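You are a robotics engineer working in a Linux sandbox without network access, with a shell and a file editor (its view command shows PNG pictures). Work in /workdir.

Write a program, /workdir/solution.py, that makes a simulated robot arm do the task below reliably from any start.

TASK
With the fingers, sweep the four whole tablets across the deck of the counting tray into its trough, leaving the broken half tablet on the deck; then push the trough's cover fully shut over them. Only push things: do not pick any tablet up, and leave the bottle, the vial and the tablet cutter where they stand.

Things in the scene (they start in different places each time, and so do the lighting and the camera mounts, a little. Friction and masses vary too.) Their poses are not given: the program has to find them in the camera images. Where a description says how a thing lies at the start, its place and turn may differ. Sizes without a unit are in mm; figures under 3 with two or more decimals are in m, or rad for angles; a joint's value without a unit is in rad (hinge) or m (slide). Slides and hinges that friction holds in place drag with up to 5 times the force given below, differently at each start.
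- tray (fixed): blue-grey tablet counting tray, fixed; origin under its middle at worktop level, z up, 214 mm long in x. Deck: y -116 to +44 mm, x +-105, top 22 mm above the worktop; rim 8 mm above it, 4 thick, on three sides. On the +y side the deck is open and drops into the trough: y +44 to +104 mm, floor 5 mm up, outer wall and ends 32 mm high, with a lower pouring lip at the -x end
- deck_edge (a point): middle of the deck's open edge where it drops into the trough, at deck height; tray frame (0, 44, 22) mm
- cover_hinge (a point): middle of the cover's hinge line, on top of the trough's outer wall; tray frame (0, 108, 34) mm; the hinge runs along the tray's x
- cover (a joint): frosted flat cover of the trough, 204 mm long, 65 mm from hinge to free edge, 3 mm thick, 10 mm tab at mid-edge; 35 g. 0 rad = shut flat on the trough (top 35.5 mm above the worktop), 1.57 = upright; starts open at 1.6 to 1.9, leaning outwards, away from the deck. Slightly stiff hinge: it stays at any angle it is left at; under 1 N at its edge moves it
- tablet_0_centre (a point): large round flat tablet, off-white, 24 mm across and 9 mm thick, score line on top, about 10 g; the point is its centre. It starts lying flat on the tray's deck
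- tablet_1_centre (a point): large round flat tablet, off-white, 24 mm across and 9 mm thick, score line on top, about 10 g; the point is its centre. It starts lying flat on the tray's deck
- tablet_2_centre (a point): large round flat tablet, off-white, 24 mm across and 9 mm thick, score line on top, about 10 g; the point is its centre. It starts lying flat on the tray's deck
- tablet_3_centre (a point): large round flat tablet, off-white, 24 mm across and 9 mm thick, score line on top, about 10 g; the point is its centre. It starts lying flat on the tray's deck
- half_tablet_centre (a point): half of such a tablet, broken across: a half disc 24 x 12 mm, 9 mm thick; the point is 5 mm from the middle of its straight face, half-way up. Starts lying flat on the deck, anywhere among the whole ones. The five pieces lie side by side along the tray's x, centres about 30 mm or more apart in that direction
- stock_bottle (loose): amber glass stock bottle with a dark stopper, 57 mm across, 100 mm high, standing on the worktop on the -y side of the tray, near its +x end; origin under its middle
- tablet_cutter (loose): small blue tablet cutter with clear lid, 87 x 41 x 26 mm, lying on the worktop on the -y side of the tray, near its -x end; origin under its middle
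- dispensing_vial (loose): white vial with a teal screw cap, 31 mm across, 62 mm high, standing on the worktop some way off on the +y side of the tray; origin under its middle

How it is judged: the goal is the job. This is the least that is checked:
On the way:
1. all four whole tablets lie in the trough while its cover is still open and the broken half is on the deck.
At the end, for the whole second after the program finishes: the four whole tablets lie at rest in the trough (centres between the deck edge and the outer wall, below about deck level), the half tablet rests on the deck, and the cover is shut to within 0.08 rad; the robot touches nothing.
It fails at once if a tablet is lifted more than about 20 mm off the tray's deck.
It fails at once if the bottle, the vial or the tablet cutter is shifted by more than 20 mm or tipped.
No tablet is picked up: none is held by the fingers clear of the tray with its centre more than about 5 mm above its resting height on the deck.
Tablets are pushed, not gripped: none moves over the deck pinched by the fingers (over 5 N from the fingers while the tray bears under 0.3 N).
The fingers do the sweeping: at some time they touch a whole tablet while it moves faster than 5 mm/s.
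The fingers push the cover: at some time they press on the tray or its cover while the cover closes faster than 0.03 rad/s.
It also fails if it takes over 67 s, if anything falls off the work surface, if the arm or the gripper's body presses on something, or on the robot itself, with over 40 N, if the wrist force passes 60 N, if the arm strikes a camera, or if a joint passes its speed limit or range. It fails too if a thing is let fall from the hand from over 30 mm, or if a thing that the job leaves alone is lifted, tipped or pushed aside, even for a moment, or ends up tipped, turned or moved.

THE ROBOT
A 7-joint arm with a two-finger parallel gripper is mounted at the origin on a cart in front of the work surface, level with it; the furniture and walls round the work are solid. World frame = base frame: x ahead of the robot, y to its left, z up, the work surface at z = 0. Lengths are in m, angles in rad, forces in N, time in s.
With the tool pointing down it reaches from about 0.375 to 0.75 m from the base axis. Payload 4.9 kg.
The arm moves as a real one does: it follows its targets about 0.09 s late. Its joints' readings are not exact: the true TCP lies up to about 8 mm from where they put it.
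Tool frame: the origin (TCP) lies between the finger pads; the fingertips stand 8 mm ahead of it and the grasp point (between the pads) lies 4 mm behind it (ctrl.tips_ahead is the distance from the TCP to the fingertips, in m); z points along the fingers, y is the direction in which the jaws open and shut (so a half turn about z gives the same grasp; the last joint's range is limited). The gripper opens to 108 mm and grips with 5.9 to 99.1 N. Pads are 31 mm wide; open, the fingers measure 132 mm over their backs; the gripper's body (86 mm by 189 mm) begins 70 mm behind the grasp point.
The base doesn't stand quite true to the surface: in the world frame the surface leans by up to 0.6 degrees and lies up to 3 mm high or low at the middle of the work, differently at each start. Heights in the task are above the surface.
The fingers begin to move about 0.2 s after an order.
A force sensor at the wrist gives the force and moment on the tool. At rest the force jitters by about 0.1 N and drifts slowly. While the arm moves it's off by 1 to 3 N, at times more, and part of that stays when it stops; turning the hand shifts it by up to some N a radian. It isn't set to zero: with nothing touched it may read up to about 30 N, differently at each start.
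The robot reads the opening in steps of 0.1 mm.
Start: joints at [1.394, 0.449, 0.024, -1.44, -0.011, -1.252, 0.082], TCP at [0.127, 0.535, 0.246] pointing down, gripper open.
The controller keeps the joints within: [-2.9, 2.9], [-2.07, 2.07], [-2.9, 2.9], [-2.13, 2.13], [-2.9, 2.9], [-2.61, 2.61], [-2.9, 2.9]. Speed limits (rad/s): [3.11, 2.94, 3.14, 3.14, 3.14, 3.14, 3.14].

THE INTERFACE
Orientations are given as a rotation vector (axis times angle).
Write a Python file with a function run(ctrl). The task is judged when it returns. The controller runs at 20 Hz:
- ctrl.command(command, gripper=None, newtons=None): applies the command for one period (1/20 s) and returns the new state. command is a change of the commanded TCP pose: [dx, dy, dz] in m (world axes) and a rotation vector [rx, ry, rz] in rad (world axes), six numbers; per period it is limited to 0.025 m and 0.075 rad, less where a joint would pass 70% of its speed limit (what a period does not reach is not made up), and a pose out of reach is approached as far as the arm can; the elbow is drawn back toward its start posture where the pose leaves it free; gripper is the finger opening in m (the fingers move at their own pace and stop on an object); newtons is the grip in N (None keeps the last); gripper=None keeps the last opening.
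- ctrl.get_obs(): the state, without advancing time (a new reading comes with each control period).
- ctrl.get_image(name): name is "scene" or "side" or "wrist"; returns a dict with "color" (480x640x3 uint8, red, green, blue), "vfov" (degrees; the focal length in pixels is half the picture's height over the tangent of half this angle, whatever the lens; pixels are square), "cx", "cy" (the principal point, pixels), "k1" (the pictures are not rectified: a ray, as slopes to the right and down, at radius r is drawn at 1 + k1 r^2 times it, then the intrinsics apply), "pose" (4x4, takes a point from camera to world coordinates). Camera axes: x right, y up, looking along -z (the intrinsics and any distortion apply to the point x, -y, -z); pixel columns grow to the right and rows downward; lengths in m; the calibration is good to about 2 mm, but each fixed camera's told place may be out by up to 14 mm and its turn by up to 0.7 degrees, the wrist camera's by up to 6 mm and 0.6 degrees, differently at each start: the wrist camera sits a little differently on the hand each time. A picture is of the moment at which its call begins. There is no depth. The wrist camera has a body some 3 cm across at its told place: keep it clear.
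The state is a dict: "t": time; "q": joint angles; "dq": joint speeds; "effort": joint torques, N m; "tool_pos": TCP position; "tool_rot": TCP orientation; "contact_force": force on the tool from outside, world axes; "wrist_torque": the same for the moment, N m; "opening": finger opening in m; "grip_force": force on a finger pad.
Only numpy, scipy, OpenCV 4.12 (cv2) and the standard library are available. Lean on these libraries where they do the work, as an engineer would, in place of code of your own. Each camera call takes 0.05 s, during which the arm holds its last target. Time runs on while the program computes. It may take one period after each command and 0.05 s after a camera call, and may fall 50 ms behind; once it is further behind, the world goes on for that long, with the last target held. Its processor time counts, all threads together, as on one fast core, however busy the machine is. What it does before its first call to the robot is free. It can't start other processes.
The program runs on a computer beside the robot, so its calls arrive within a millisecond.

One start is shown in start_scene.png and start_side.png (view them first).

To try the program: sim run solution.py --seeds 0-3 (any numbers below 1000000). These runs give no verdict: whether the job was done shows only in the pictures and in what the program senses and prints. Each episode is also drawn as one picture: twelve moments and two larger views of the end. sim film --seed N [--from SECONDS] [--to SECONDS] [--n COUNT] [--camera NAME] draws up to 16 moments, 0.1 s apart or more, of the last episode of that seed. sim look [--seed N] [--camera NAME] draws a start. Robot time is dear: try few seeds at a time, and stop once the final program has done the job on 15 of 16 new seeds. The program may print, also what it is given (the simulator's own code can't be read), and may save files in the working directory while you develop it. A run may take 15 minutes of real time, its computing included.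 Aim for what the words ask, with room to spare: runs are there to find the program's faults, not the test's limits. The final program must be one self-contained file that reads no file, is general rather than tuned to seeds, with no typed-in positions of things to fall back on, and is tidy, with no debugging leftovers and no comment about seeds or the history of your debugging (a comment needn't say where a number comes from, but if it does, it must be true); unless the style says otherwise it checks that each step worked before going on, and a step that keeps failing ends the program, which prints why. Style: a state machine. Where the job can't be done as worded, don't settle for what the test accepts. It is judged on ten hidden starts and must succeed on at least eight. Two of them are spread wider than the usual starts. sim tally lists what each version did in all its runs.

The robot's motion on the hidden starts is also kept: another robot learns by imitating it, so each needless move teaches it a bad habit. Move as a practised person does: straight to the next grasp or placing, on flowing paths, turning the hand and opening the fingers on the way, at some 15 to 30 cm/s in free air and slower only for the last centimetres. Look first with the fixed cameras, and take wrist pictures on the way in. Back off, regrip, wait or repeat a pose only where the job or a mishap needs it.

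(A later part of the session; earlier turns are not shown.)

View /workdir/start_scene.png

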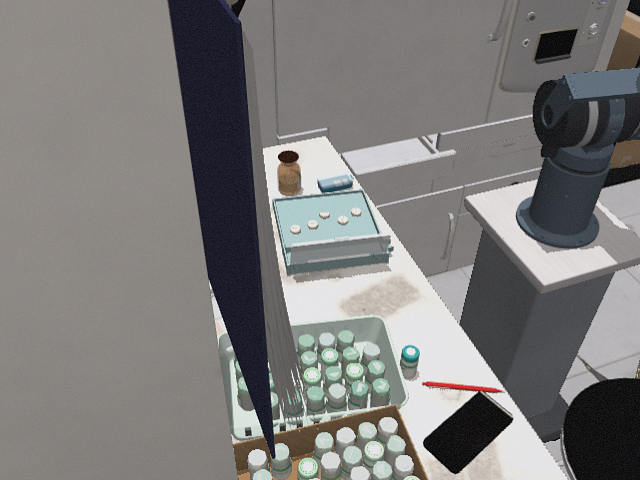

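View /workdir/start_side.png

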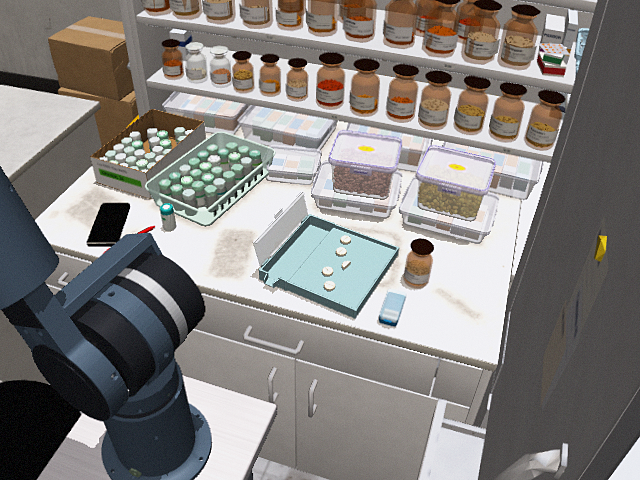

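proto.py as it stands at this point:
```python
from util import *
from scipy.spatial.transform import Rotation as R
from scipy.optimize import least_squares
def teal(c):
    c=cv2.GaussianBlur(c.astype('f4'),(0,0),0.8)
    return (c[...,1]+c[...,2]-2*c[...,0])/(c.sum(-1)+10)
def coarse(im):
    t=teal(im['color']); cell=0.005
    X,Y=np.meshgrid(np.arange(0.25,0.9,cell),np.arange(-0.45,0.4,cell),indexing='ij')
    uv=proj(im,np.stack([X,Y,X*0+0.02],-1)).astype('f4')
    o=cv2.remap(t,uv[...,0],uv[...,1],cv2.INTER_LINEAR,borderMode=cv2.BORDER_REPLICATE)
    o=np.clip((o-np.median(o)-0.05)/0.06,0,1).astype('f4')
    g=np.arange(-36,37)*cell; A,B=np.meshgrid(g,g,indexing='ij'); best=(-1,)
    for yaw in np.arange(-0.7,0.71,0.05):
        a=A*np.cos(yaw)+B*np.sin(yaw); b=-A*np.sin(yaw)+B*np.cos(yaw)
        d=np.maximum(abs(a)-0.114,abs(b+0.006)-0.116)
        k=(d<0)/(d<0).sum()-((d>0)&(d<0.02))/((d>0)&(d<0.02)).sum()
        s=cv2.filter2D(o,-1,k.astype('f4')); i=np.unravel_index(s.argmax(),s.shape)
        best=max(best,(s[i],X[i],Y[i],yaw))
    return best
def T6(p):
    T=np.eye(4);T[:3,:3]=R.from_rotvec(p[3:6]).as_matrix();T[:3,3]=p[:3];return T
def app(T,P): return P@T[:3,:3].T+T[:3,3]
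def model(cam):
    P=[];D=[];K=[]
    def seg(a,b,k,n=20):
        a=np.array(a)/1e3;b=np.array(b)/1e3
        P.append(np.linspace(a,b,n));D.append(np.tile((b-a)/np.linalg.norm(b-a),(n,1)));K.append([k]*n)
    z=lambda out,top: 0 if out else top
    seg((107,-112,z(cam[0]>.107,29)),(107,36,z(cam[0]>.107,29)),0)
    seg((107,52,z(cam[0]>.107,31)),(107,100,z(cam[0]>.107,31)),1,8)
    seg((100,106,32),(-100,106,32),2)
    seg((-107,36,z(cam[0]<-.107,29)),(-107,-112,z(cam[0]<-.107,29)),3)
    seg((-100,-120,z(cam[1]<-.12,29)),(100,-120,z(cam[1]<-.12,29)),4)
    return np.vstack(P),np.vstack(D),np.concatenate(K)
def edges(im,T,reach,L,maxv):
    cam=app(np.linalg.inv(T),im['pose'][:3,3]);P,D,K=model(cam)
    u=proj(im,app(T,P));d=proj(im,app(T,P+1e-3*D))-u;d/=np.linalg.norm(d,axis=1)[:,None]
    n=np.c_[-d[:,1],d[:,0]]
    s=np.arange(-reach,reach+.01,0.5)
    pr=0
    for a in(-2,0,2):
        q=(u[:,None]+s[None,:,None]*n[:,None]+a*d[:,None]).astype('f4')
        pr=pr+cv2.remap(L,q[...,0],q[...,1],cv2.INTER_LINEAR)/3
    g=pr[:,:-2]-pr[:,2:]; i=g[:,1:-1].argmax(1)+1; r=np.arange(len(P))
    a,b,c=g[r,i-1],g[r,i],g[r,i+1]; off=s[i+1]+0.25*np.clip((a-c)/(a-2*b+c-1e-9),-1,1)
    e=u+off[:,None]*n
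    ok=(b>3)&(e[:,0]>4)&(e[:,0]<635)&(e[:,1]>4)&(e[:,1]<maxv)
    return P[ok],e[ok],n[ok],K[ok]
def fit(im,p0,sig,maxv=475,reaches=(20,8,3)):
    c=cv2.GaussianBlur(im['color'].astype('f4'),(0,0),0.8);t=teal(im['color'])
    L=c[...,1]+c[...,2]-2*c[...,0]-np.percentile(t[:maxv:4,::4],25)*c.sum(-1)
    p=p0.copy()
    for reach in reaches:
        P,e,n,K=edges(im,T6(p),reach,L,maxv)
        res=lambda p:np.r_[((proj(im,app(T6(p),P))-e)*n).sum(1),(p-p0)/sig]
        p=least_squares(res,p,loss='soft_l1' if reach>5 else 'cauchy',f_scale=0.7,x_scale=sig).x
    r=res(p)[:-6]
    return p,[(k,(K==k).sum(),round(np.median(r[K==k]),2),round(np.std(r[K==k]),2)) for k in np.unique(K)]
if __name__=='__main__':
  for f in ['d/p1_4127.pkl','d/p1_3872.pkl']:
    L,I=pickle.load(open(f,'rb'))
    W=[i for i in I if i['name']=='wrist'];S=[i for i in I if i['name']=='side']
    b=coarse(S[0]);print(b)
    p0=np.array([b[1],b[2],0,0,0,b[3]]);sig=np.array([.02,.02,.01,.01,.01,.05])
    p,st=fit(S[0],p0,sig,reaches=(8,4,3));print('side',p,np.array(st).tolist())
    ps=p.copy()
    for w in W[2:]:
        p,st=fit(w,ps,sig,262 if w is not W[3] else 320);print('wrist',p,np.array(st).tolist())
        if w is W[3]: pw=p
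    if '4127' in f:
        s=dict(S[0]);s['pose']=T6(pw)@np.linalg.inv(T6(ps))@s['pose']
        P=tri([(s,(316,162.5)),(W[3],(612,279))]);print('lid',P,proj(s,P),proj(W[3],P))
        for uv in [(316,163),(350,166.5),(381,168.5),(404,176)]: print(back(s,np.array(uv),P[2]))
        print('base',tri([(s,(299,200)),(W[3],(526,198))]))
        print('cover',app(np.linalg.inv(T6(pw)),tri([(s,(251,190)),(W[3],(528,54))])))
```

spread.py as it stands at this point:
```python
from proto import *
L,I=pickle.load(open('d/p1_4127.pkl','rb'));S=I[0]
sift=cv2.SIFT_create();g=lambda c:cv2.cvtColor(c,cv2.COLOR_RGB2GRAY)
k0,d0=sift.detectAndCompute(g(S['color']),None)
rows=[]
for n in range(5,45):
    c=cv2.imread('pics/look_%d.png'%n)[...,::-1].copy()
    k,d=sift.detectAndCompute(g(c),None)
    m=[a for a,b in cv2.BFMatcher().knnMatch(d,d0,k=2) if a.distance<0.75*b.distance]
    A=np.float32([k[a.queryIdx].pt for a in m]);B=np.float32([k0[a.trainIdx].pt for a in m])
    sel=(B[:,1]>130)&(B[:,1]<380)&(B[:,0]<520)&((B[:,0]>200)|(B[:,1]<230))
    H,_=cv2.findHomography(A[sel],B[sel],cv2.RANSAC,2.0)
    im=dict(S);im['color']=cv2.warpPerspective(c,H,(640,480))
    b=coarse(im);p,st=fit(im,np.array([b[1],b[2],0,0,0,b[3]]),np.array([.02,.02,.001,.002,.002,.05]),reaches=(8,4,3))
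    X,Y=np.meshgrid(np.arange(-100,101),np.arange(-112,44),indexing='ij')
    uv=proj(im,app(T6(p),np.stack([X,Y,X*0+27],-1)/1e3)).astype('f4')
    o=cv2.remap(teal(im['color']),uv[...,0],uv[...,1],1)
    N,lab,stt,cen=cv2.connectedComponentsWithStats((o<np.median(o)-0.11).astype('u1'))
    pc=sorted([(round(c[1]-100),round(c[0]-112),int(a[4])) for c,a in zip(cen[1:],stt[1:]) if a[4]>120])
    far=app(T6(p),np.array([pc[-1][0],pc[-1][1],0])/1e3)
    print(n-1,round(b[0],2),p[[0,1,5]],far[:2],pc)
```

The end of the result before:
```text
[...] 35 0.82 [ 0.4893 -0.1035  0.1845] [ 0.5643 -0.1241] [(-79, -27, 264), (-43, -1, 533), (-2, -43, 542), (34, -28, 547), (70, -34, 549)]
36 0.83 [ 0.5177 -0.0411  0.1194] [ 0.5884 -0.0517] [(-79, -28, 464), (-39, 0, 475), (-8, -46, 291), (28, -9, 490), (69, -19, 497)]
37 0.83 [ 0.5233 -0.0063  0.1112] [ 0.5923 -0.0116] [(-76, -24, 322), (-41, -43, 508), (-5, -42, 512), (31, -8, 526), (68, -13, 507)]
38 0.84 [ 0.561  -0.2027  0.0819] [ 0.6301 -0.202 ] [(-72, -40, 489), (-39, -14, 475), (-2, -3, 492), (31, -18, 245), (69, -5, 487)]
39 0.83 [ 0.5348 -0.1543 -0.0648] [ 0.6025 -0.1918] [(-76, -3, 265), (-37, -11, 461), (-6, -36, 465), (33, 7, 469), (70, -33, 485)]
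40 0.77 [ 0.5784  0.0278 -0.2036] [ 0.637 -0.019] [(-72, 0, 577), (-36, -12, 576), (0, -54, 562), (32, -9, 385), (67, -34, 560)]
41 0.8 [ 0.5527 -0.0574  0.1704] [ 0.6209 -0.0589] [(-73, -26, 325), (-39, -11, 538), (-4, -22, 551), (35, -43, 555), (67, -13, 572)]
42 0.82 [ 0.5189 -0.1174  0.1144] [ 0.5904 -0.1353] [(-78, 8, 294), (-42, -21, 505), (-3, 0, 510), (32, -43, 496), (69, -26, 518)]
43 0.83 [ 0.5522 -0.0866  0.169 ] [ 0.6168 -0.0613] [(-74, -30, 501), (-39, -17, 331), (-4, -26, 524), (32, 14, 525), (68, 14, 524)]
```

```bash
cd /workdir; python3 - <<'E'
s=open('proto.py').read()
s=s.replace("""        p=least_squares(res,p,loss='soft_l1' if reach>5 else 'cauchy',f_scale=0.7,x_scale=sig).x
""","""        for it in range(6):
            r=res(p);J=np.array([(res(p+1e-6*e_)-r)/1e-6 for e_ in np.eye(6)]).T
            w=np.r_[1/(1+(r[:-6]/(reach/4))**2)*0.3,np.ones(6)]
            p=p-np.linalg.solve(J.T@(J*w[:,None]),J.T@(w*r))
""")
s=s.replace("    r=res(p)[:-6]\n","""    r=res(p)[:-6]
    v=cv2.resize(im['color'][...,::-1],None,fx=2,fy=2)
    for a in e: cv2.circle(v,tuple(int(x*2+1) for x in a),2,(0,255,0),-1)
    for a in proj(im,app(T6(p),P)): cv2.circle(v,tuple(int(x*2+1) for x in a),1,(0,0,255),-1)
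    V.append(v)
""").replace("def teal","V=[]\ndef teal")
s=s.replace("p,st=fit(w,ps,sig,262 if w is not W[3] else 320)","p,st=fit(w,np.r_[ps[:2],0,0,0,ps[5]],sig,262 if w is not W[3] else 320,(30,12,5,3))").replace("sig=np.array([.02,.02,.01,.01,.01,.05])","sig=np.array([.02,.02,.005,.007,.007,.05])")
s+="  cv2.imwrite('d/m.png',np.vstack([np.hstack([V[0][:700],V[2][:700]]),np.hstack([V[3][:700],V[9][:700]])]))\n"
open('proto.py','w').write(s)
E
python3 proto.py
```

View /workdir/d/m.png

```text
(np.float32(0.79078156), np.float64(0.5150000000000002), np.float64(-0.029999999999999638), np.float64(-0.1999999999999995))
side [ 0.527  -0.0274 -0.0067 -0.0016  0.006  -0.1937] [[0.0, 20.0, 0.47, 0.17], [1.0, 8.0, 0.14, 0.09], [2.0, 20.0, 0.64, 0.9], [3.0, 20.0, 0.39, 0.1], [4.0, 20.0, 0.18, 0.07]]
wrist [ 0.5344 -0.0484  0.0051  0.0007 -0.0006 -0.1998] [[1.0, 7.0, -0.16, 0.07], [2.0, 19.0, -0.02, 0.41], [3.0, 3.0, -2.37, 0.05]]
wrist [ 0.5336 -0.044   0.0086 -0.001  -0.0007 -0.2006] [[0.0, 18.0, -0.25, 0.17], [1.0, 8.0, 0.05, 0.09], [2.0, 18.0, 0.16, 0.96], [3.0, 20.0, -0.11, 0.12], [4.0, 6.0, 3.03, 0.08]]
wrist [ 0.534  -0.044   0.0079 -0.0004 -0.0007 -0.1978] [[0.0, 10.0, -0.11, 0.1], [1.0, 8.0, -0.02, 0.04], [2.0, 13.0, 0.06, 0.85], [3.0, 15.0, -0.06, 0.07]]
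wrist [ 0.5375 -0.0295  0.007  -0.     -0.0005 -0.1966] [[0.0, 9.0, -0.08, 0.73], [1.0, 7.0, 0.06, 0.5], [3.0, 14.0, -0.03, 0.41]]
wrist [ 0.534  -0.044   0.0079 -0.0005 -0.0007 -0.1975] [[0.0, 10.0, -0.14, 0.08], [1.0, 8.0, 0.01, 0.06], [2.0, 13.0, 0.02, 0.84], [3.0, 15.0, -0.07, 0.09]]
lid [ 0.7096 -0.0862  0.149 ] [315.3329 163.3123] [615.063  281.4556]
[ 0.7112 -0.0874  0.149 ]
[ 0.7148 -0.1661  0.149 ]
[ 0.723  -0.2358  0.149 ]
[ 0.7058 -0.2907  0.149 ]
base [ 0.696  -0.0453  0.0456]
cover [0.1142 0.1359 0.0658]
(np.float32(0.8522779), np.float64(0.5100000000000002), np.float64(-0.14499999999999974), np.float64(-0.1999999999999995))
side [ 0.5215 -0.1429 -0.006  -0.0019  0.0052 -0.2018] [[0.0, 20.0, 0.27, 0.07], [1.0, 8.0, 0.28, 0.12], [2.0, 20.0, 1.0, 0.72], [3.0, 20.0, 0.3, 0.08], [4.0, 20.0, 0.37, 0.31]]
wrist [ 0.5215 -0.1429  0.      0.      0.     -0.2018] []
wrist [ 0.5126 -0.145   0.0055  0.0005 -0.0003 -0.201 ] [[0.0, 4.0, -0.04, 0.05], [1.0, 8.0, -0.13, 0.06], [2.0, 19.0, 0.07, 1.0], [3.0, 5.0, -0.29, 0.11]]
wrist [ 0.5116 -0.1337 -0.0008 -0.0002  0.0001 -0.2758] [[1.0, 6.0, 0.14, 1.25], [2.0, 9.0, -0.19, 1.7], [3.0, 5.0, -0.16, 1.49]]
wrist [ 0.5149 -0.1449 -0.0002 -0.      0.     -0.2045] [[1.0, 2.0, 0.01, 0.07], [2.0, 16.0, 0.04, 0.87]]
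wrist [ 0.5116 -0.1334 -0.0006 -0.0002  0.0001 -0.276 ] [[1.0, 6.0, 0.15, 1.21], [2.0, 9.0, -0.07, 1.72], [3.0, 5.0, -0.15, 1.47]]
```

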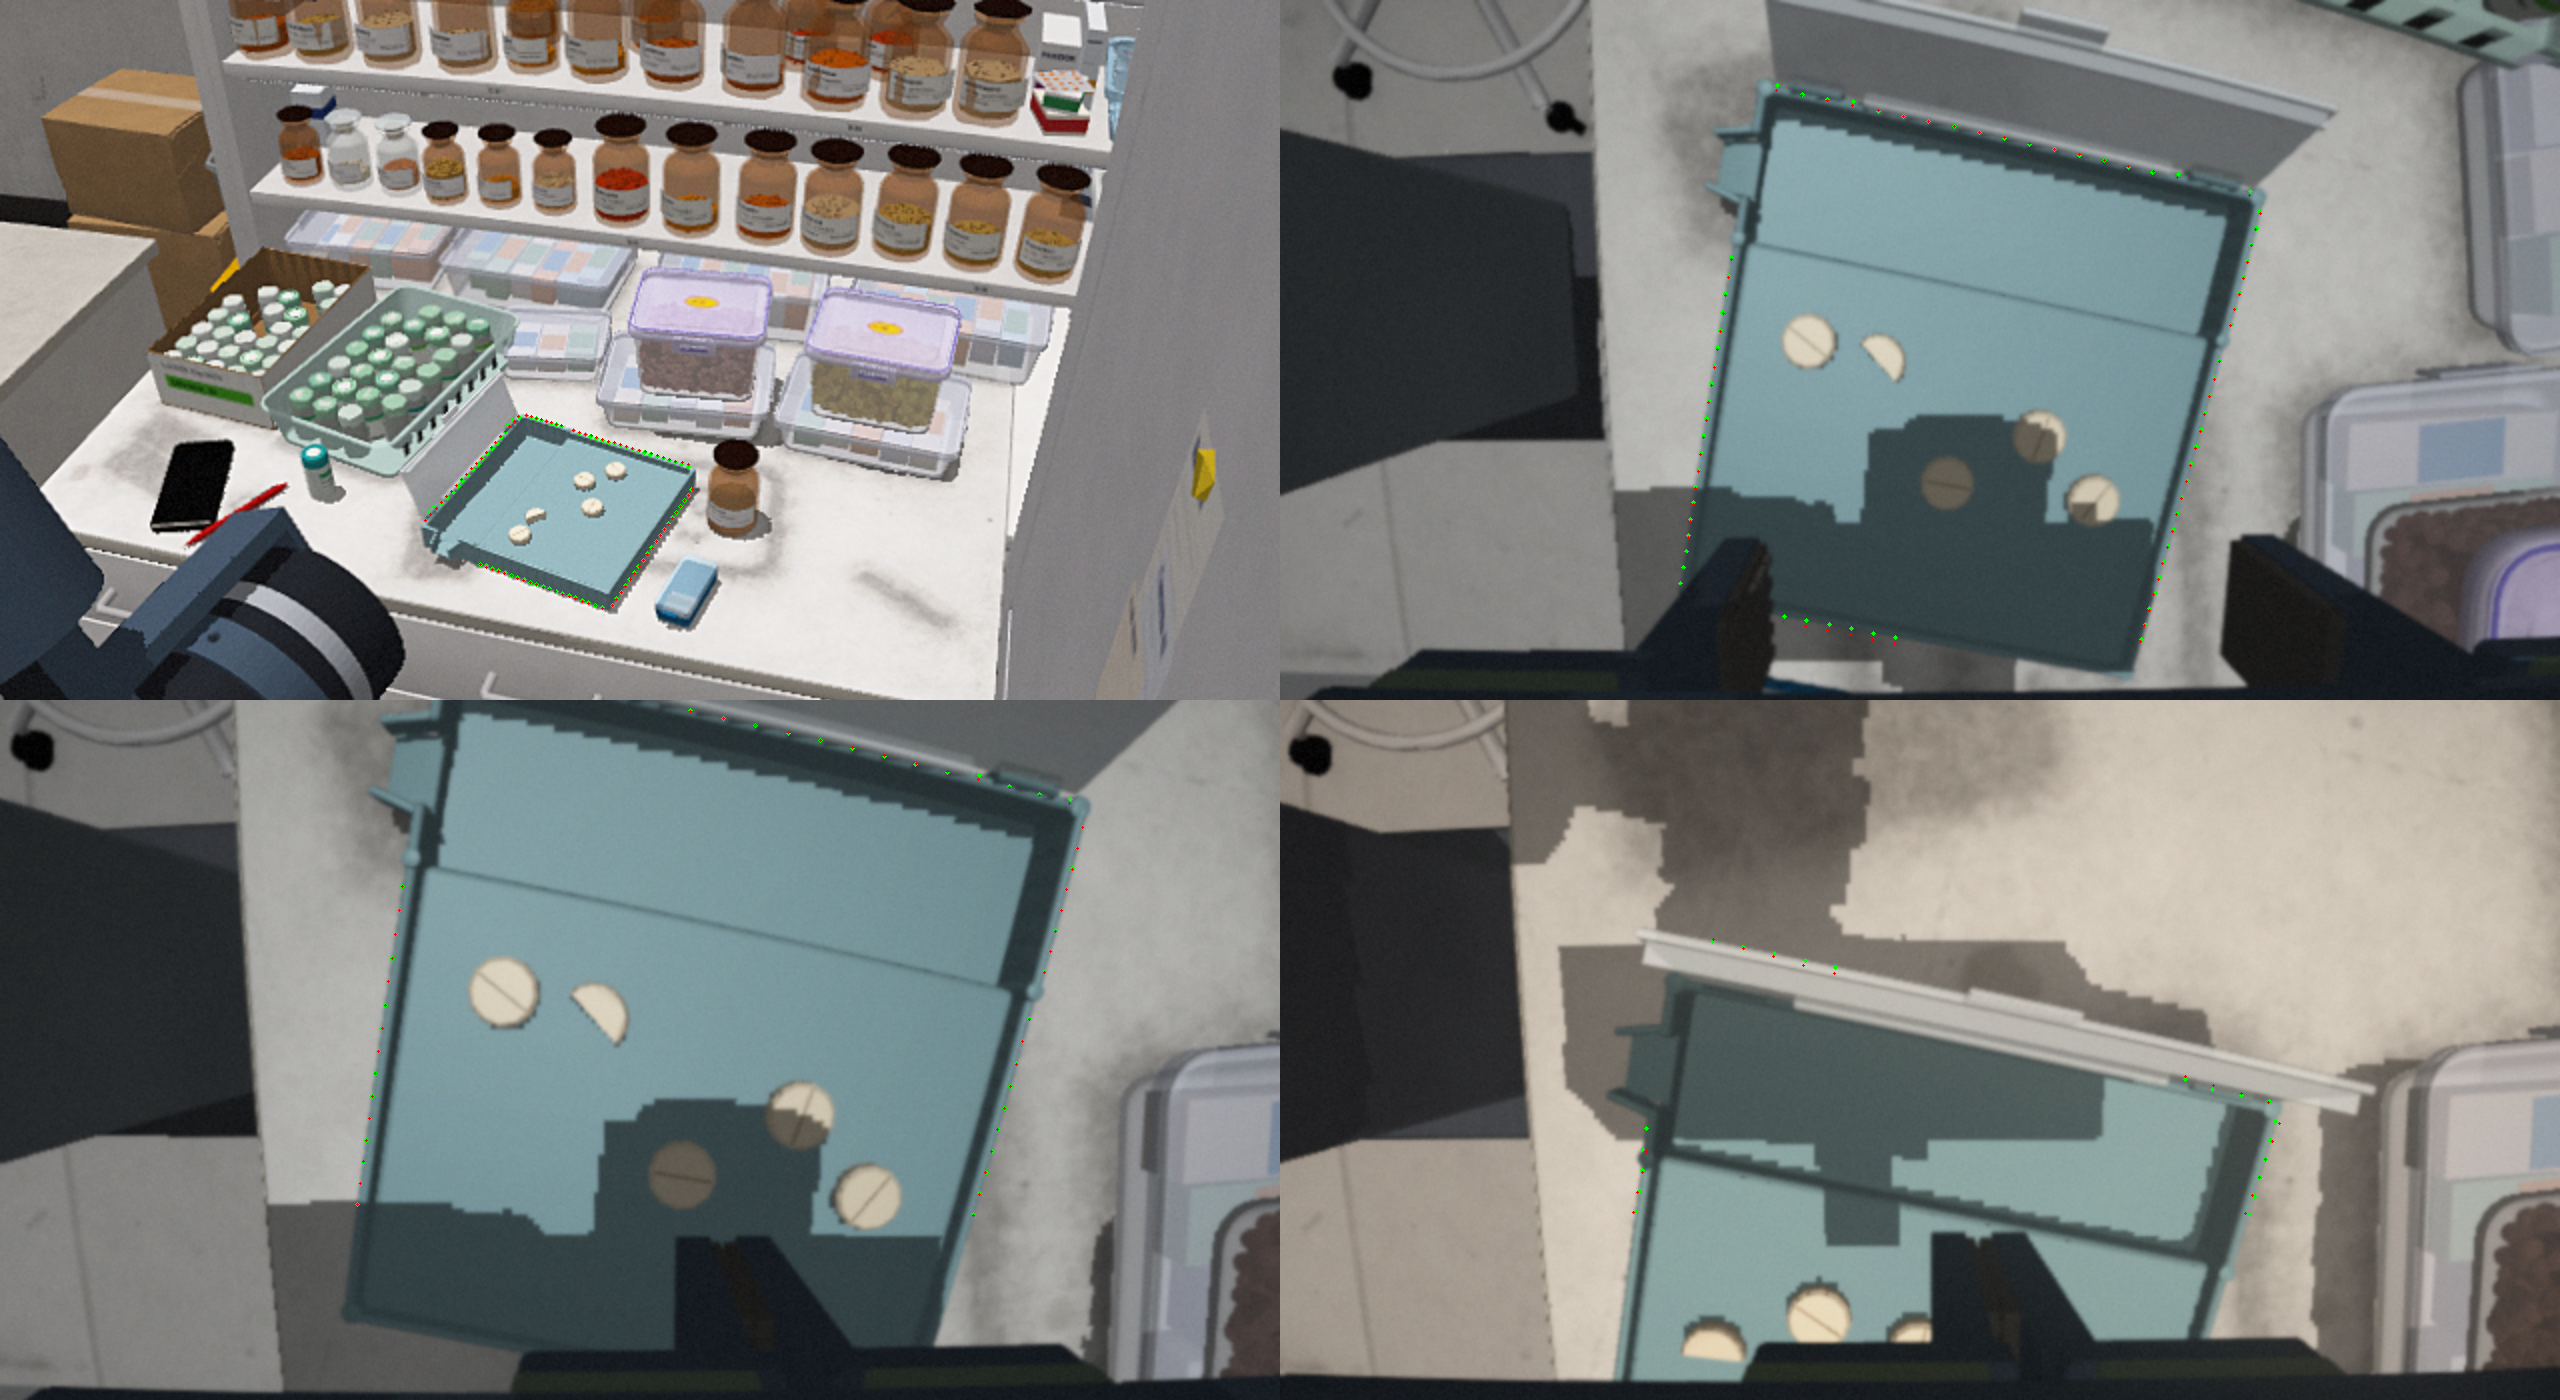

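```bash
cd /workdir; cat > hb.py <<'E'
from proto import *
L,I=pickle.load(open('d/p1_4127.pkl','rb'))
S=[i for i in I if i['name']=='side'];C=[i for i in I if i['name']=='scene']
out=[]
for im,x0,y0 in((S[1],220,50),(C[1],260,40),(C[2],255,90)):
    o=im['obs'];T=T6(np.r_[o['tool_pos'],o['tool_rot']]);k=6
    c=cv2.resize((255*(im['color'][y0:y0+180,x0:x0+140,::-1]/255.)**.6).astype('u1'),None,fx=k,fy=k,interpolation=cv2.INTER_CUBIC)
    def box(xs,ys,zs,col):
        P=np.array([[x,y,z] for x in xs for y in ys for z in zs])/1e3
        u=((proj(im,app(T,P))-[x0,y0]+.5)*k).astype(int)
        for a in range(8):
            for b in (1,2,4):
                if not a&b: cv2.line(c,tuple(u[a]),tuple(u[a|b]),col,1)
    h=o['opening']*500
    box((-15.5,15.5),(h,h+11),(8,-74),(0,0,255));box((-15.5,15.5),(-h,-h-11),(8,-74),(0,0,255));box((-25,25),(-94.5,94.5),(-74,-190),(0,255,0))
    out.append(c)
cv2.imwrite('d/m.png',np.hstack(out))
E
python3 hb.py; sed -i 's/-120,z(cam\[1\]<-.12/-118,z(cam[1]<-.12/g' proto.py; python3 spread.py
```

View /workdir/d/m.png

```text
4 0.84 [ 0.507  -0.1501  0.1017] [ 0.5732 -0.1383] [(-73, -17, 437), (-39, -41, 208), (-4, -3, 436), (33, -36, 449), (67, 5, 444)]
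5 0.57 [ 0.5458 -0.0084  0.2429] [ 0.6139 -0.0379] [(-83, 1, 263), (-49, 2, 239), (-11, -31, 238), (23, 3, 235), (59, -45, 156)]
6 0.79 [ 0.5081  0.0042 -0.1074] [ 0.5729 -0.0017] [(-72, -32, 506), (-41, -11, 515), (-4, -48, 519), (30, -1, 518), (65, 1, 273)]
7 0.84 [ 0.5159 -0.0679 -0.0754] [ 0.5754 -0.1165] [(-75, 0, 466), (-37, -24, 471), (-6, -26, 468), (35, -8, 317), (63, -44, 478)]
8 0.44 [0.5038 0.0025 0.1592] [ 0.5731 -0.0258] [(-80, -27, 211), (-49, -22, 231), (24, -15, 243), (64, -39, 291)]
9 0.82 [ 0.4958 -0.1676  0.1531] [ 0.5611 -0.1575] [(-74, 6, 448), (-43, -21, 447), (-6, 2, 274), (30, -5, 440), (66, 0, 457)]
10 0.83 [ 0.5072 -0.0949 -0.1307] [ 0.5728 -0.1025] [(-73, -39, 478), (-37, 7, 301), (-2, -4, 486), (31, -5, 490), (66, 1, 514)]
11 0.82 [ 0.5288 -0.039  -0.1874] [ 0.5911 -0.0864] [(-75, 6, 488), (-35, -11, 507), (-2, -31, 498), (33, -17, 330), (70, -35, 510)]
12 0.82 [ 0.5132 -0.0094 -0.0957] [ 0.5807 -0.0179] [(-76, -38, 481), (-36, -4, 486), (-7, -39, 491), (31, -3, 259), (68, -2, 499)]
13 0.85 [ 0.5374 -0.069   0.1362] [ 0.6081 -0.0623] [(-69, -16, 515), (-33, -24, 529), (-1, -13, 275), (35, -30, 527), (71, -3, 541)]
14 0.78 [ 0.5093 -0.0234  0.2548] [ 0.5579 -0.0077] [(-73, -20, 559), (-41, 1, 367), (-1, -26, 579), (51, 3, 1205)]
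15 0.83 [ 0.5137 -0.0706 -0.1626] [ 0.577 -0.086] [(-76, -44, 460), (-40, 2, 470), (-4, -1, 474), (29, -42, 463), (65, -5, 296)]
16 0.85 [ 0.5048 -0.0343  0.1828] [ 0.5721 -0.03  ] [(-73, -33, 468), (-39, -4, 470), (-4, -29, 479), (31, -30, 458), (67, -8, 324)]
17 0.82 [ 0.5025 -0.0743  0.0806] [ 0.5701 -0.0798] [(-74, -6, 540), (-40, -16, 529), (-6, -42, 311), (30, -26, 556), (67, -11, 557)]
18 0.8 [ 0.5425  0.0058 -0.1655] [ 0.6046 -0.0168] [(-71, -15, 536), (-38, -41, 351), (-1, 3, 545), (34, -9, 538), (65, -12, 547)]
19 0.82 [ 0.5358 -0.0542 -0.0705] [ 0.5993 -0.1068] [(-77, -40, 567), (-36, -6, 298), (-3, -49, 567), (30, -47, 587), (67, -48, 585)]
20 0.82 [ 0.49   -0.1096 -0.0728] [ 0.5544 -0.1344] [(-74, -28, 367), (-39, -13, 564), (-4, -16, 577), (35, 4, 585), (66, -20, 593)]
21 0.82 [ 0.5204 -0.0972 -0.1527] [ 0.5849 -0.1183] [(-73, 9, 504), (-36, -9, 499), (15, -36, 1038), (67, -11, 340)]
22 0.81 [ 0.5004 -0.1276 -0.0799] [ 0.5667 -0.1389] [(-74, -9, 430), (-39, -1, 435), (-5, -17, 267), (28, -40, 422), (67, -6, 448)]
23 0.83 [ 0.5044 -0.1318 -0.1337] [ 0.5657 -0.1562] [(-72, -3, 556), (-37, -25, 541), (-6, -27, 298), (32, -14, 552), (64, -16, 561)]
24 0.8 [ 0.5262 -0.0929  0.0783] [ 0.5928 -0.1107] [(-77, -22, 444), (-40, -18, 445), (-3, -16, 284), (31, -31, 454), (65, -23, 456)]
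25 0.72 [ 0.4978 -0.1902 -0.0314] [ 0.5626 -0.2302] [(27, -4, 140), (66, -38, 233)]
26 0.8 [ 0.5234 -0.0787  0.0415] [ 0.5935 -0.0798] [(-72, 8, 529), (-39, -40, 533), (-4, -6, 363), (35, -19, 548), (70, -4, 545)]
27 0.75 [ 0.5055 -0.0459 -0.0553] [ 0.5747 -0.0437] [(-71, -1, 531), (-40, 8, 539), (0, 6, 545), (34, -30, 278), (69, 6, 546)]
28 0.82 [ 0.5037 -0.0614  0.0696] [ 0.5499 -0.0772] [(-76, -21, 527), (-40, -4, 524), (-1, -30, 532), (45, -19, 845)]
29 0.85 [ 0.5244 -0.1148 -0.0696] [ 0.5896 -0.1424] [(-74, -30, 515), (-35, -18, 519), (-3, -49, 515), (34, -31, 524), (67, -23, 290)]
30 0.81 [ 0.4898 -0.0834  0.0662] [ 0.5565 -0.092 ] [(-71, 4, 552), (-39, -12, 562), (-1, -24, 563), (33, -4, 571), (66, -13, 404)]
31 0.85 [ 0.4773 -0.1502  0.0185] [ 0.5456 -0.1669] [(-73, -44, 473), (-36, -29, 482), (-3, -35, 466), (30, -30, 299), (68, -18, 480)]
32 0.8 [ 0.5163 -0.0111 -0.0514] [ 0.5841 -0.0176] [(-74, 2, 462), (-38, -27, 261), (-3, -2, 473), (31, -45, 477), (68, -3, 484)]
33 0.82 [ 0.5145 -0.1382 -0.1672] [ 0.5809 -0.1474] [(-76, -38, 487), (-41, -23, 481), (-4, 2, 492), (33, 10, 321), (67, 2, 496)]
34 0.83 [ 0.5343 -0.0914  0.1005] [ 0.5856 -0.1214] [(-75, -2, 465), (-39, 7, 276), (-4, -37, 463), (48, -35, 995)]
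35 0.82 [ 0.4896 -0.1046  0.1917] [ 0.5629 -0.1251] [(-77, -25, 258), (-41, 1, 526), (-2, -42, 531), (33, -27, 534), (68, -34, 536)]
36 0.83 [ 0.5177 -0.0427  0.1256] [ 0.5874 -0.052 ] [(-76, -25, 461), (-38, 2, 466), (-8, -44, 281), (28, -7, 476), (68, -18, 478)]
37 0.83 [ 0.5057 -0.0141  0.12  ] [ 0.5737 -0.0179] [(-75, -22, 314), (-41, -41, 483), (-6, -41, 485), (30, -8, 504), (67, -12, 487)]
38 0.84 [ 0.5122 -0.2077  0.0953] [ 0.5789 -0.2113] [(-73, -42, 451), (-40, -17, 442), (-3, -7, 457), (29, -22, 227), (66, -10, 456)]
39 0.83 [ 0.512  -0.1598 -0.0506] [ 0.5783 -0.1962] [(-74, -2, 251), (-37, -10, 437), (-7, -35, 446), (32, 6, 446), (68, -33, 460)]
40 0.77 [ 0.5283  0.001  -0.1747] [ 0.5878 -0.0359] [(-72, 6, 531), (-38, -5, 529), (-2, -44, 525), (30, -2, 360), (65, -26, 532)]
41 0.8 [ 0.5435 -0.0616  0.175 ] [ 0.6105 -0.062 ] [(-73, -25, 323), (-39, -10, 528), (-4, -21, 538), (34, -42, 541), (66, -12, 561)]
42 0.82 [ 0.5088 -0.1212  0.1205] [ 0.5793 -0.1379] [(-76, 9, 287), (-41, -20, 493), (-3, 1, 491), (31, -42, 481), (68, -25, 496)]
43 0.83 [ 0.5056 -0.0968  0.188 ] [ 0.569  -0.0766] [(-75, -32, 468), (-40, -20, 308), (-6, -29, 489), (30, 8, 496), (66, 8, 492)]
```

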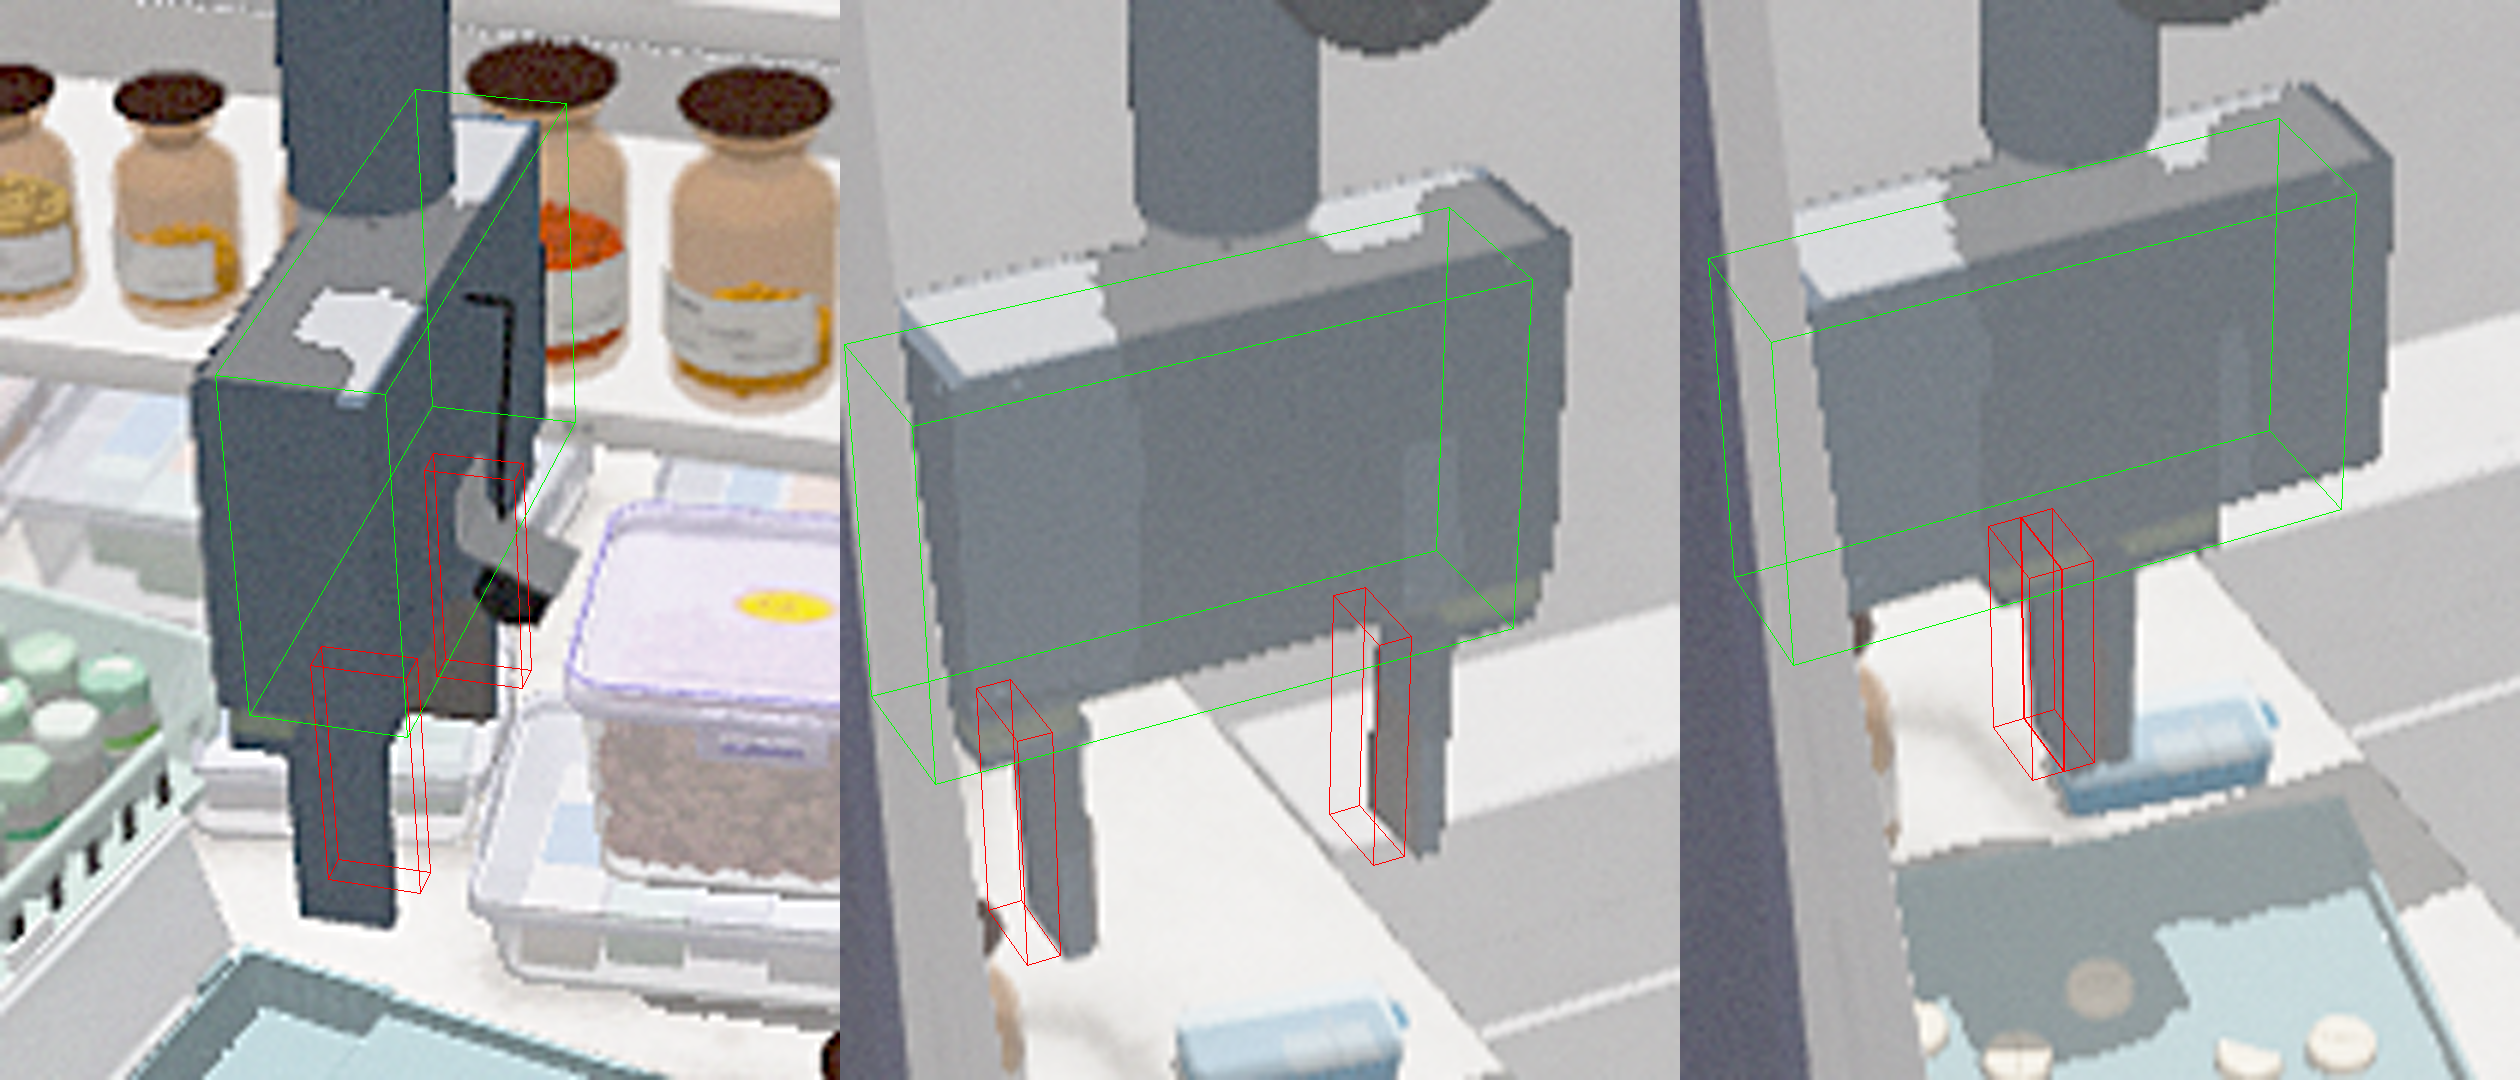

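```bash
cd /workdir; cat > fg.py <<'E'
from proto import *
data=[]
for k,(f,t0) in enumerate([('d/p1_4127.pkl',[.004,-.001,0]),('d/p1_3872.pkl',[.003,.005,0])]):
    L,I=pickle.load(open(f,'rb'))
    for w in [i for i in I if i['name']=='wrist']: data.append((k,w))
def pts(h,g):
    # g: back y at tip, taper, pad y offset
    P=[];D=[];K=[]
    for s in(-1,1):
        for y in np.linspace(.005,.009,4): P.append([.015,s*(h+y),.008]);D.append([0,1,0]);K.append(0+3*(s>0))
        if s>0 or h>.02:
            for z in np.linspace(.003,-.03,10): P.append([.015,s*(h+g[0]+g[1]*(.008-z)),z]);D.append([0,0,-s]);K.append(1+3*(s>0))
        if s>0 and h>.02:
            for x in np.linspace(.011,-.006,6): P.append([x,h+g[2],.007]);D.append([1,0,0]);K.append(5)
    return np.array(P),np.array(D,float),np.array(K)
def pose(w,m):
    o=w['obs'];return T6(m)@np.linalg.inv(T6(np.r_[o['tool_pos'],o['tool_rot']]))@w['pose']
x=np.r_[.004,-.001,0,0,0,0,.003,.005,0,0,0,0,.011,0.01,0];sig=np.r_[[.01]*3,[.007]*3,[.01]*3,[.007]*3,.01,.1,.01];x0=x.copy()
for reach in (8,5,3,2):
    M=[]
    for k,w in data:
        P,D,K=pts(w['obs']['opening']/2,x[12:]);C=pose(w,x[6*k:6*k+6]);u=proj(w,P,C);d=proj(w,P+1e-3*D,C)-u;d/=np.linalg.norm(d,axis=1)[:,None];n=np.c_[d[:,1],-d[:,0]]
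        G=cv2.GaussianBlur(w['color'].astype('f4').mean(2),(0,0),.8);s=np.arange(-reach,reach+.01,.25)
        q=(u[:,None]+s[None,:,None]*n[:,None]).astype('f4');pr=cv2.remap(G,q[...,0],q[...,1],cv2.INTER_CUBIC)
        g=pr[:,4:]-pr[:,:-4];e=u+s[g.argmax(1)+2][:,None]*n;M.append((e,n,K))
    def res(x):
        return [((proj(w,pts(w['obs']['opening']/2,x[12:])[0],pose(w,x[6*k:6*k+6]))-e)*n).sum(1) for (k,w),(e,n,K) in zip(data,M)]
    x=least_squares(lambda x:np.r_[np.concatenate(res(x)),(x-x0)/sig*.5],x,loss='soft_l1',f_scale=.5,x_scale=sig).x;print(x*1e3)
for r,(e,n,K),(k,w) in zip(res(x),M,data): print(k,round(w['obs']['opening'],3),[(int(j),float(np.median(r[K==j]).round(2))) for j in np.unique(K)])
E
python3 fg.py
```

```text
[ 2.7261 -1.2444  1.1581 -6.7934 -1.1713  2.2639  1.8879  4.4857  0.4221  0.2482  2.2345  3.7177 10.6683 35.531  -0.0559]
[ 2.6755 -1.1866  1.247  -6.6625  0.9121  1.9806  1.833   4.4894  0.6077 -2.5081  1.8564  3.2355 10.5289 36.9672 -0.0433]
[ 2.6482 -1.1905  1.3956 -8.0723 -0.0261  1.8497  1.857   4.4745  0.5747 -2.0978  1.1387  3.5203 10.5221 38.2615 -0.0695]
[ 2.6827 -1.1678  1.32   -7.8826 -0.7523  2.4414  1.8721  4.4838  0.5292 -3.4136  2.0859  3.0554 10.5473 36.9837 -0.005 ]
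0 0.108 [(0, 0.66), (1, -0.14), (3, 0.3), (4, 0.15), (5, 0.09)]
0 0.108 [(0, 0.41), (1, 0.2), (3, 0.05), (4, -0.02), (5, 0.09)]
0 0.108 [(0, -1.09), (1, -0.01), (3, 0.05), (4, 0.14), (5, -0.03)]
0 0.108 [(0, 0.16), (1, 0.06), (3, 0.05), (4, -0.01), (5, -0.03)]
0 0.0 [(0, -0.03), (3, -0.26), (4, 0.06)]
0 0.01 [(0, -0.03), (3, -0.01), (4, -0.06)]
0 0.05 [(0, -0.55), (1, 0.03), (3, -0.48), (4, -0.1), (5, -0.3)]
1 0.108 [(0, -0.25), (1, 0.03), (3, 0.35), (4, 0.19), (5, 0.24)]
1 0.108 [(0, 0.0), (1, -0.09), (3, -0.02), (4, 0.19), (5, -0.01)]
1 0.108 [(0, 0.0), (1, 0.12), (3, -0.02), (4, -0.05), (5, -0.01)]
1 0.108 [(0, 0.0), (1, 0.23), (3, -0.02), (4, -0.04), (5, -0.01)]
1 0.0 [(0, -0.01), (3, 0.24), (4, 0.03)]
1 0.01 [(0, -0.26), (3, -0.01), (4, 0.02)]
1 0.05 [(0, -0.0), (1, -0.13), (3, -0.39), (4, 0.11), (5, -0.07)]
```

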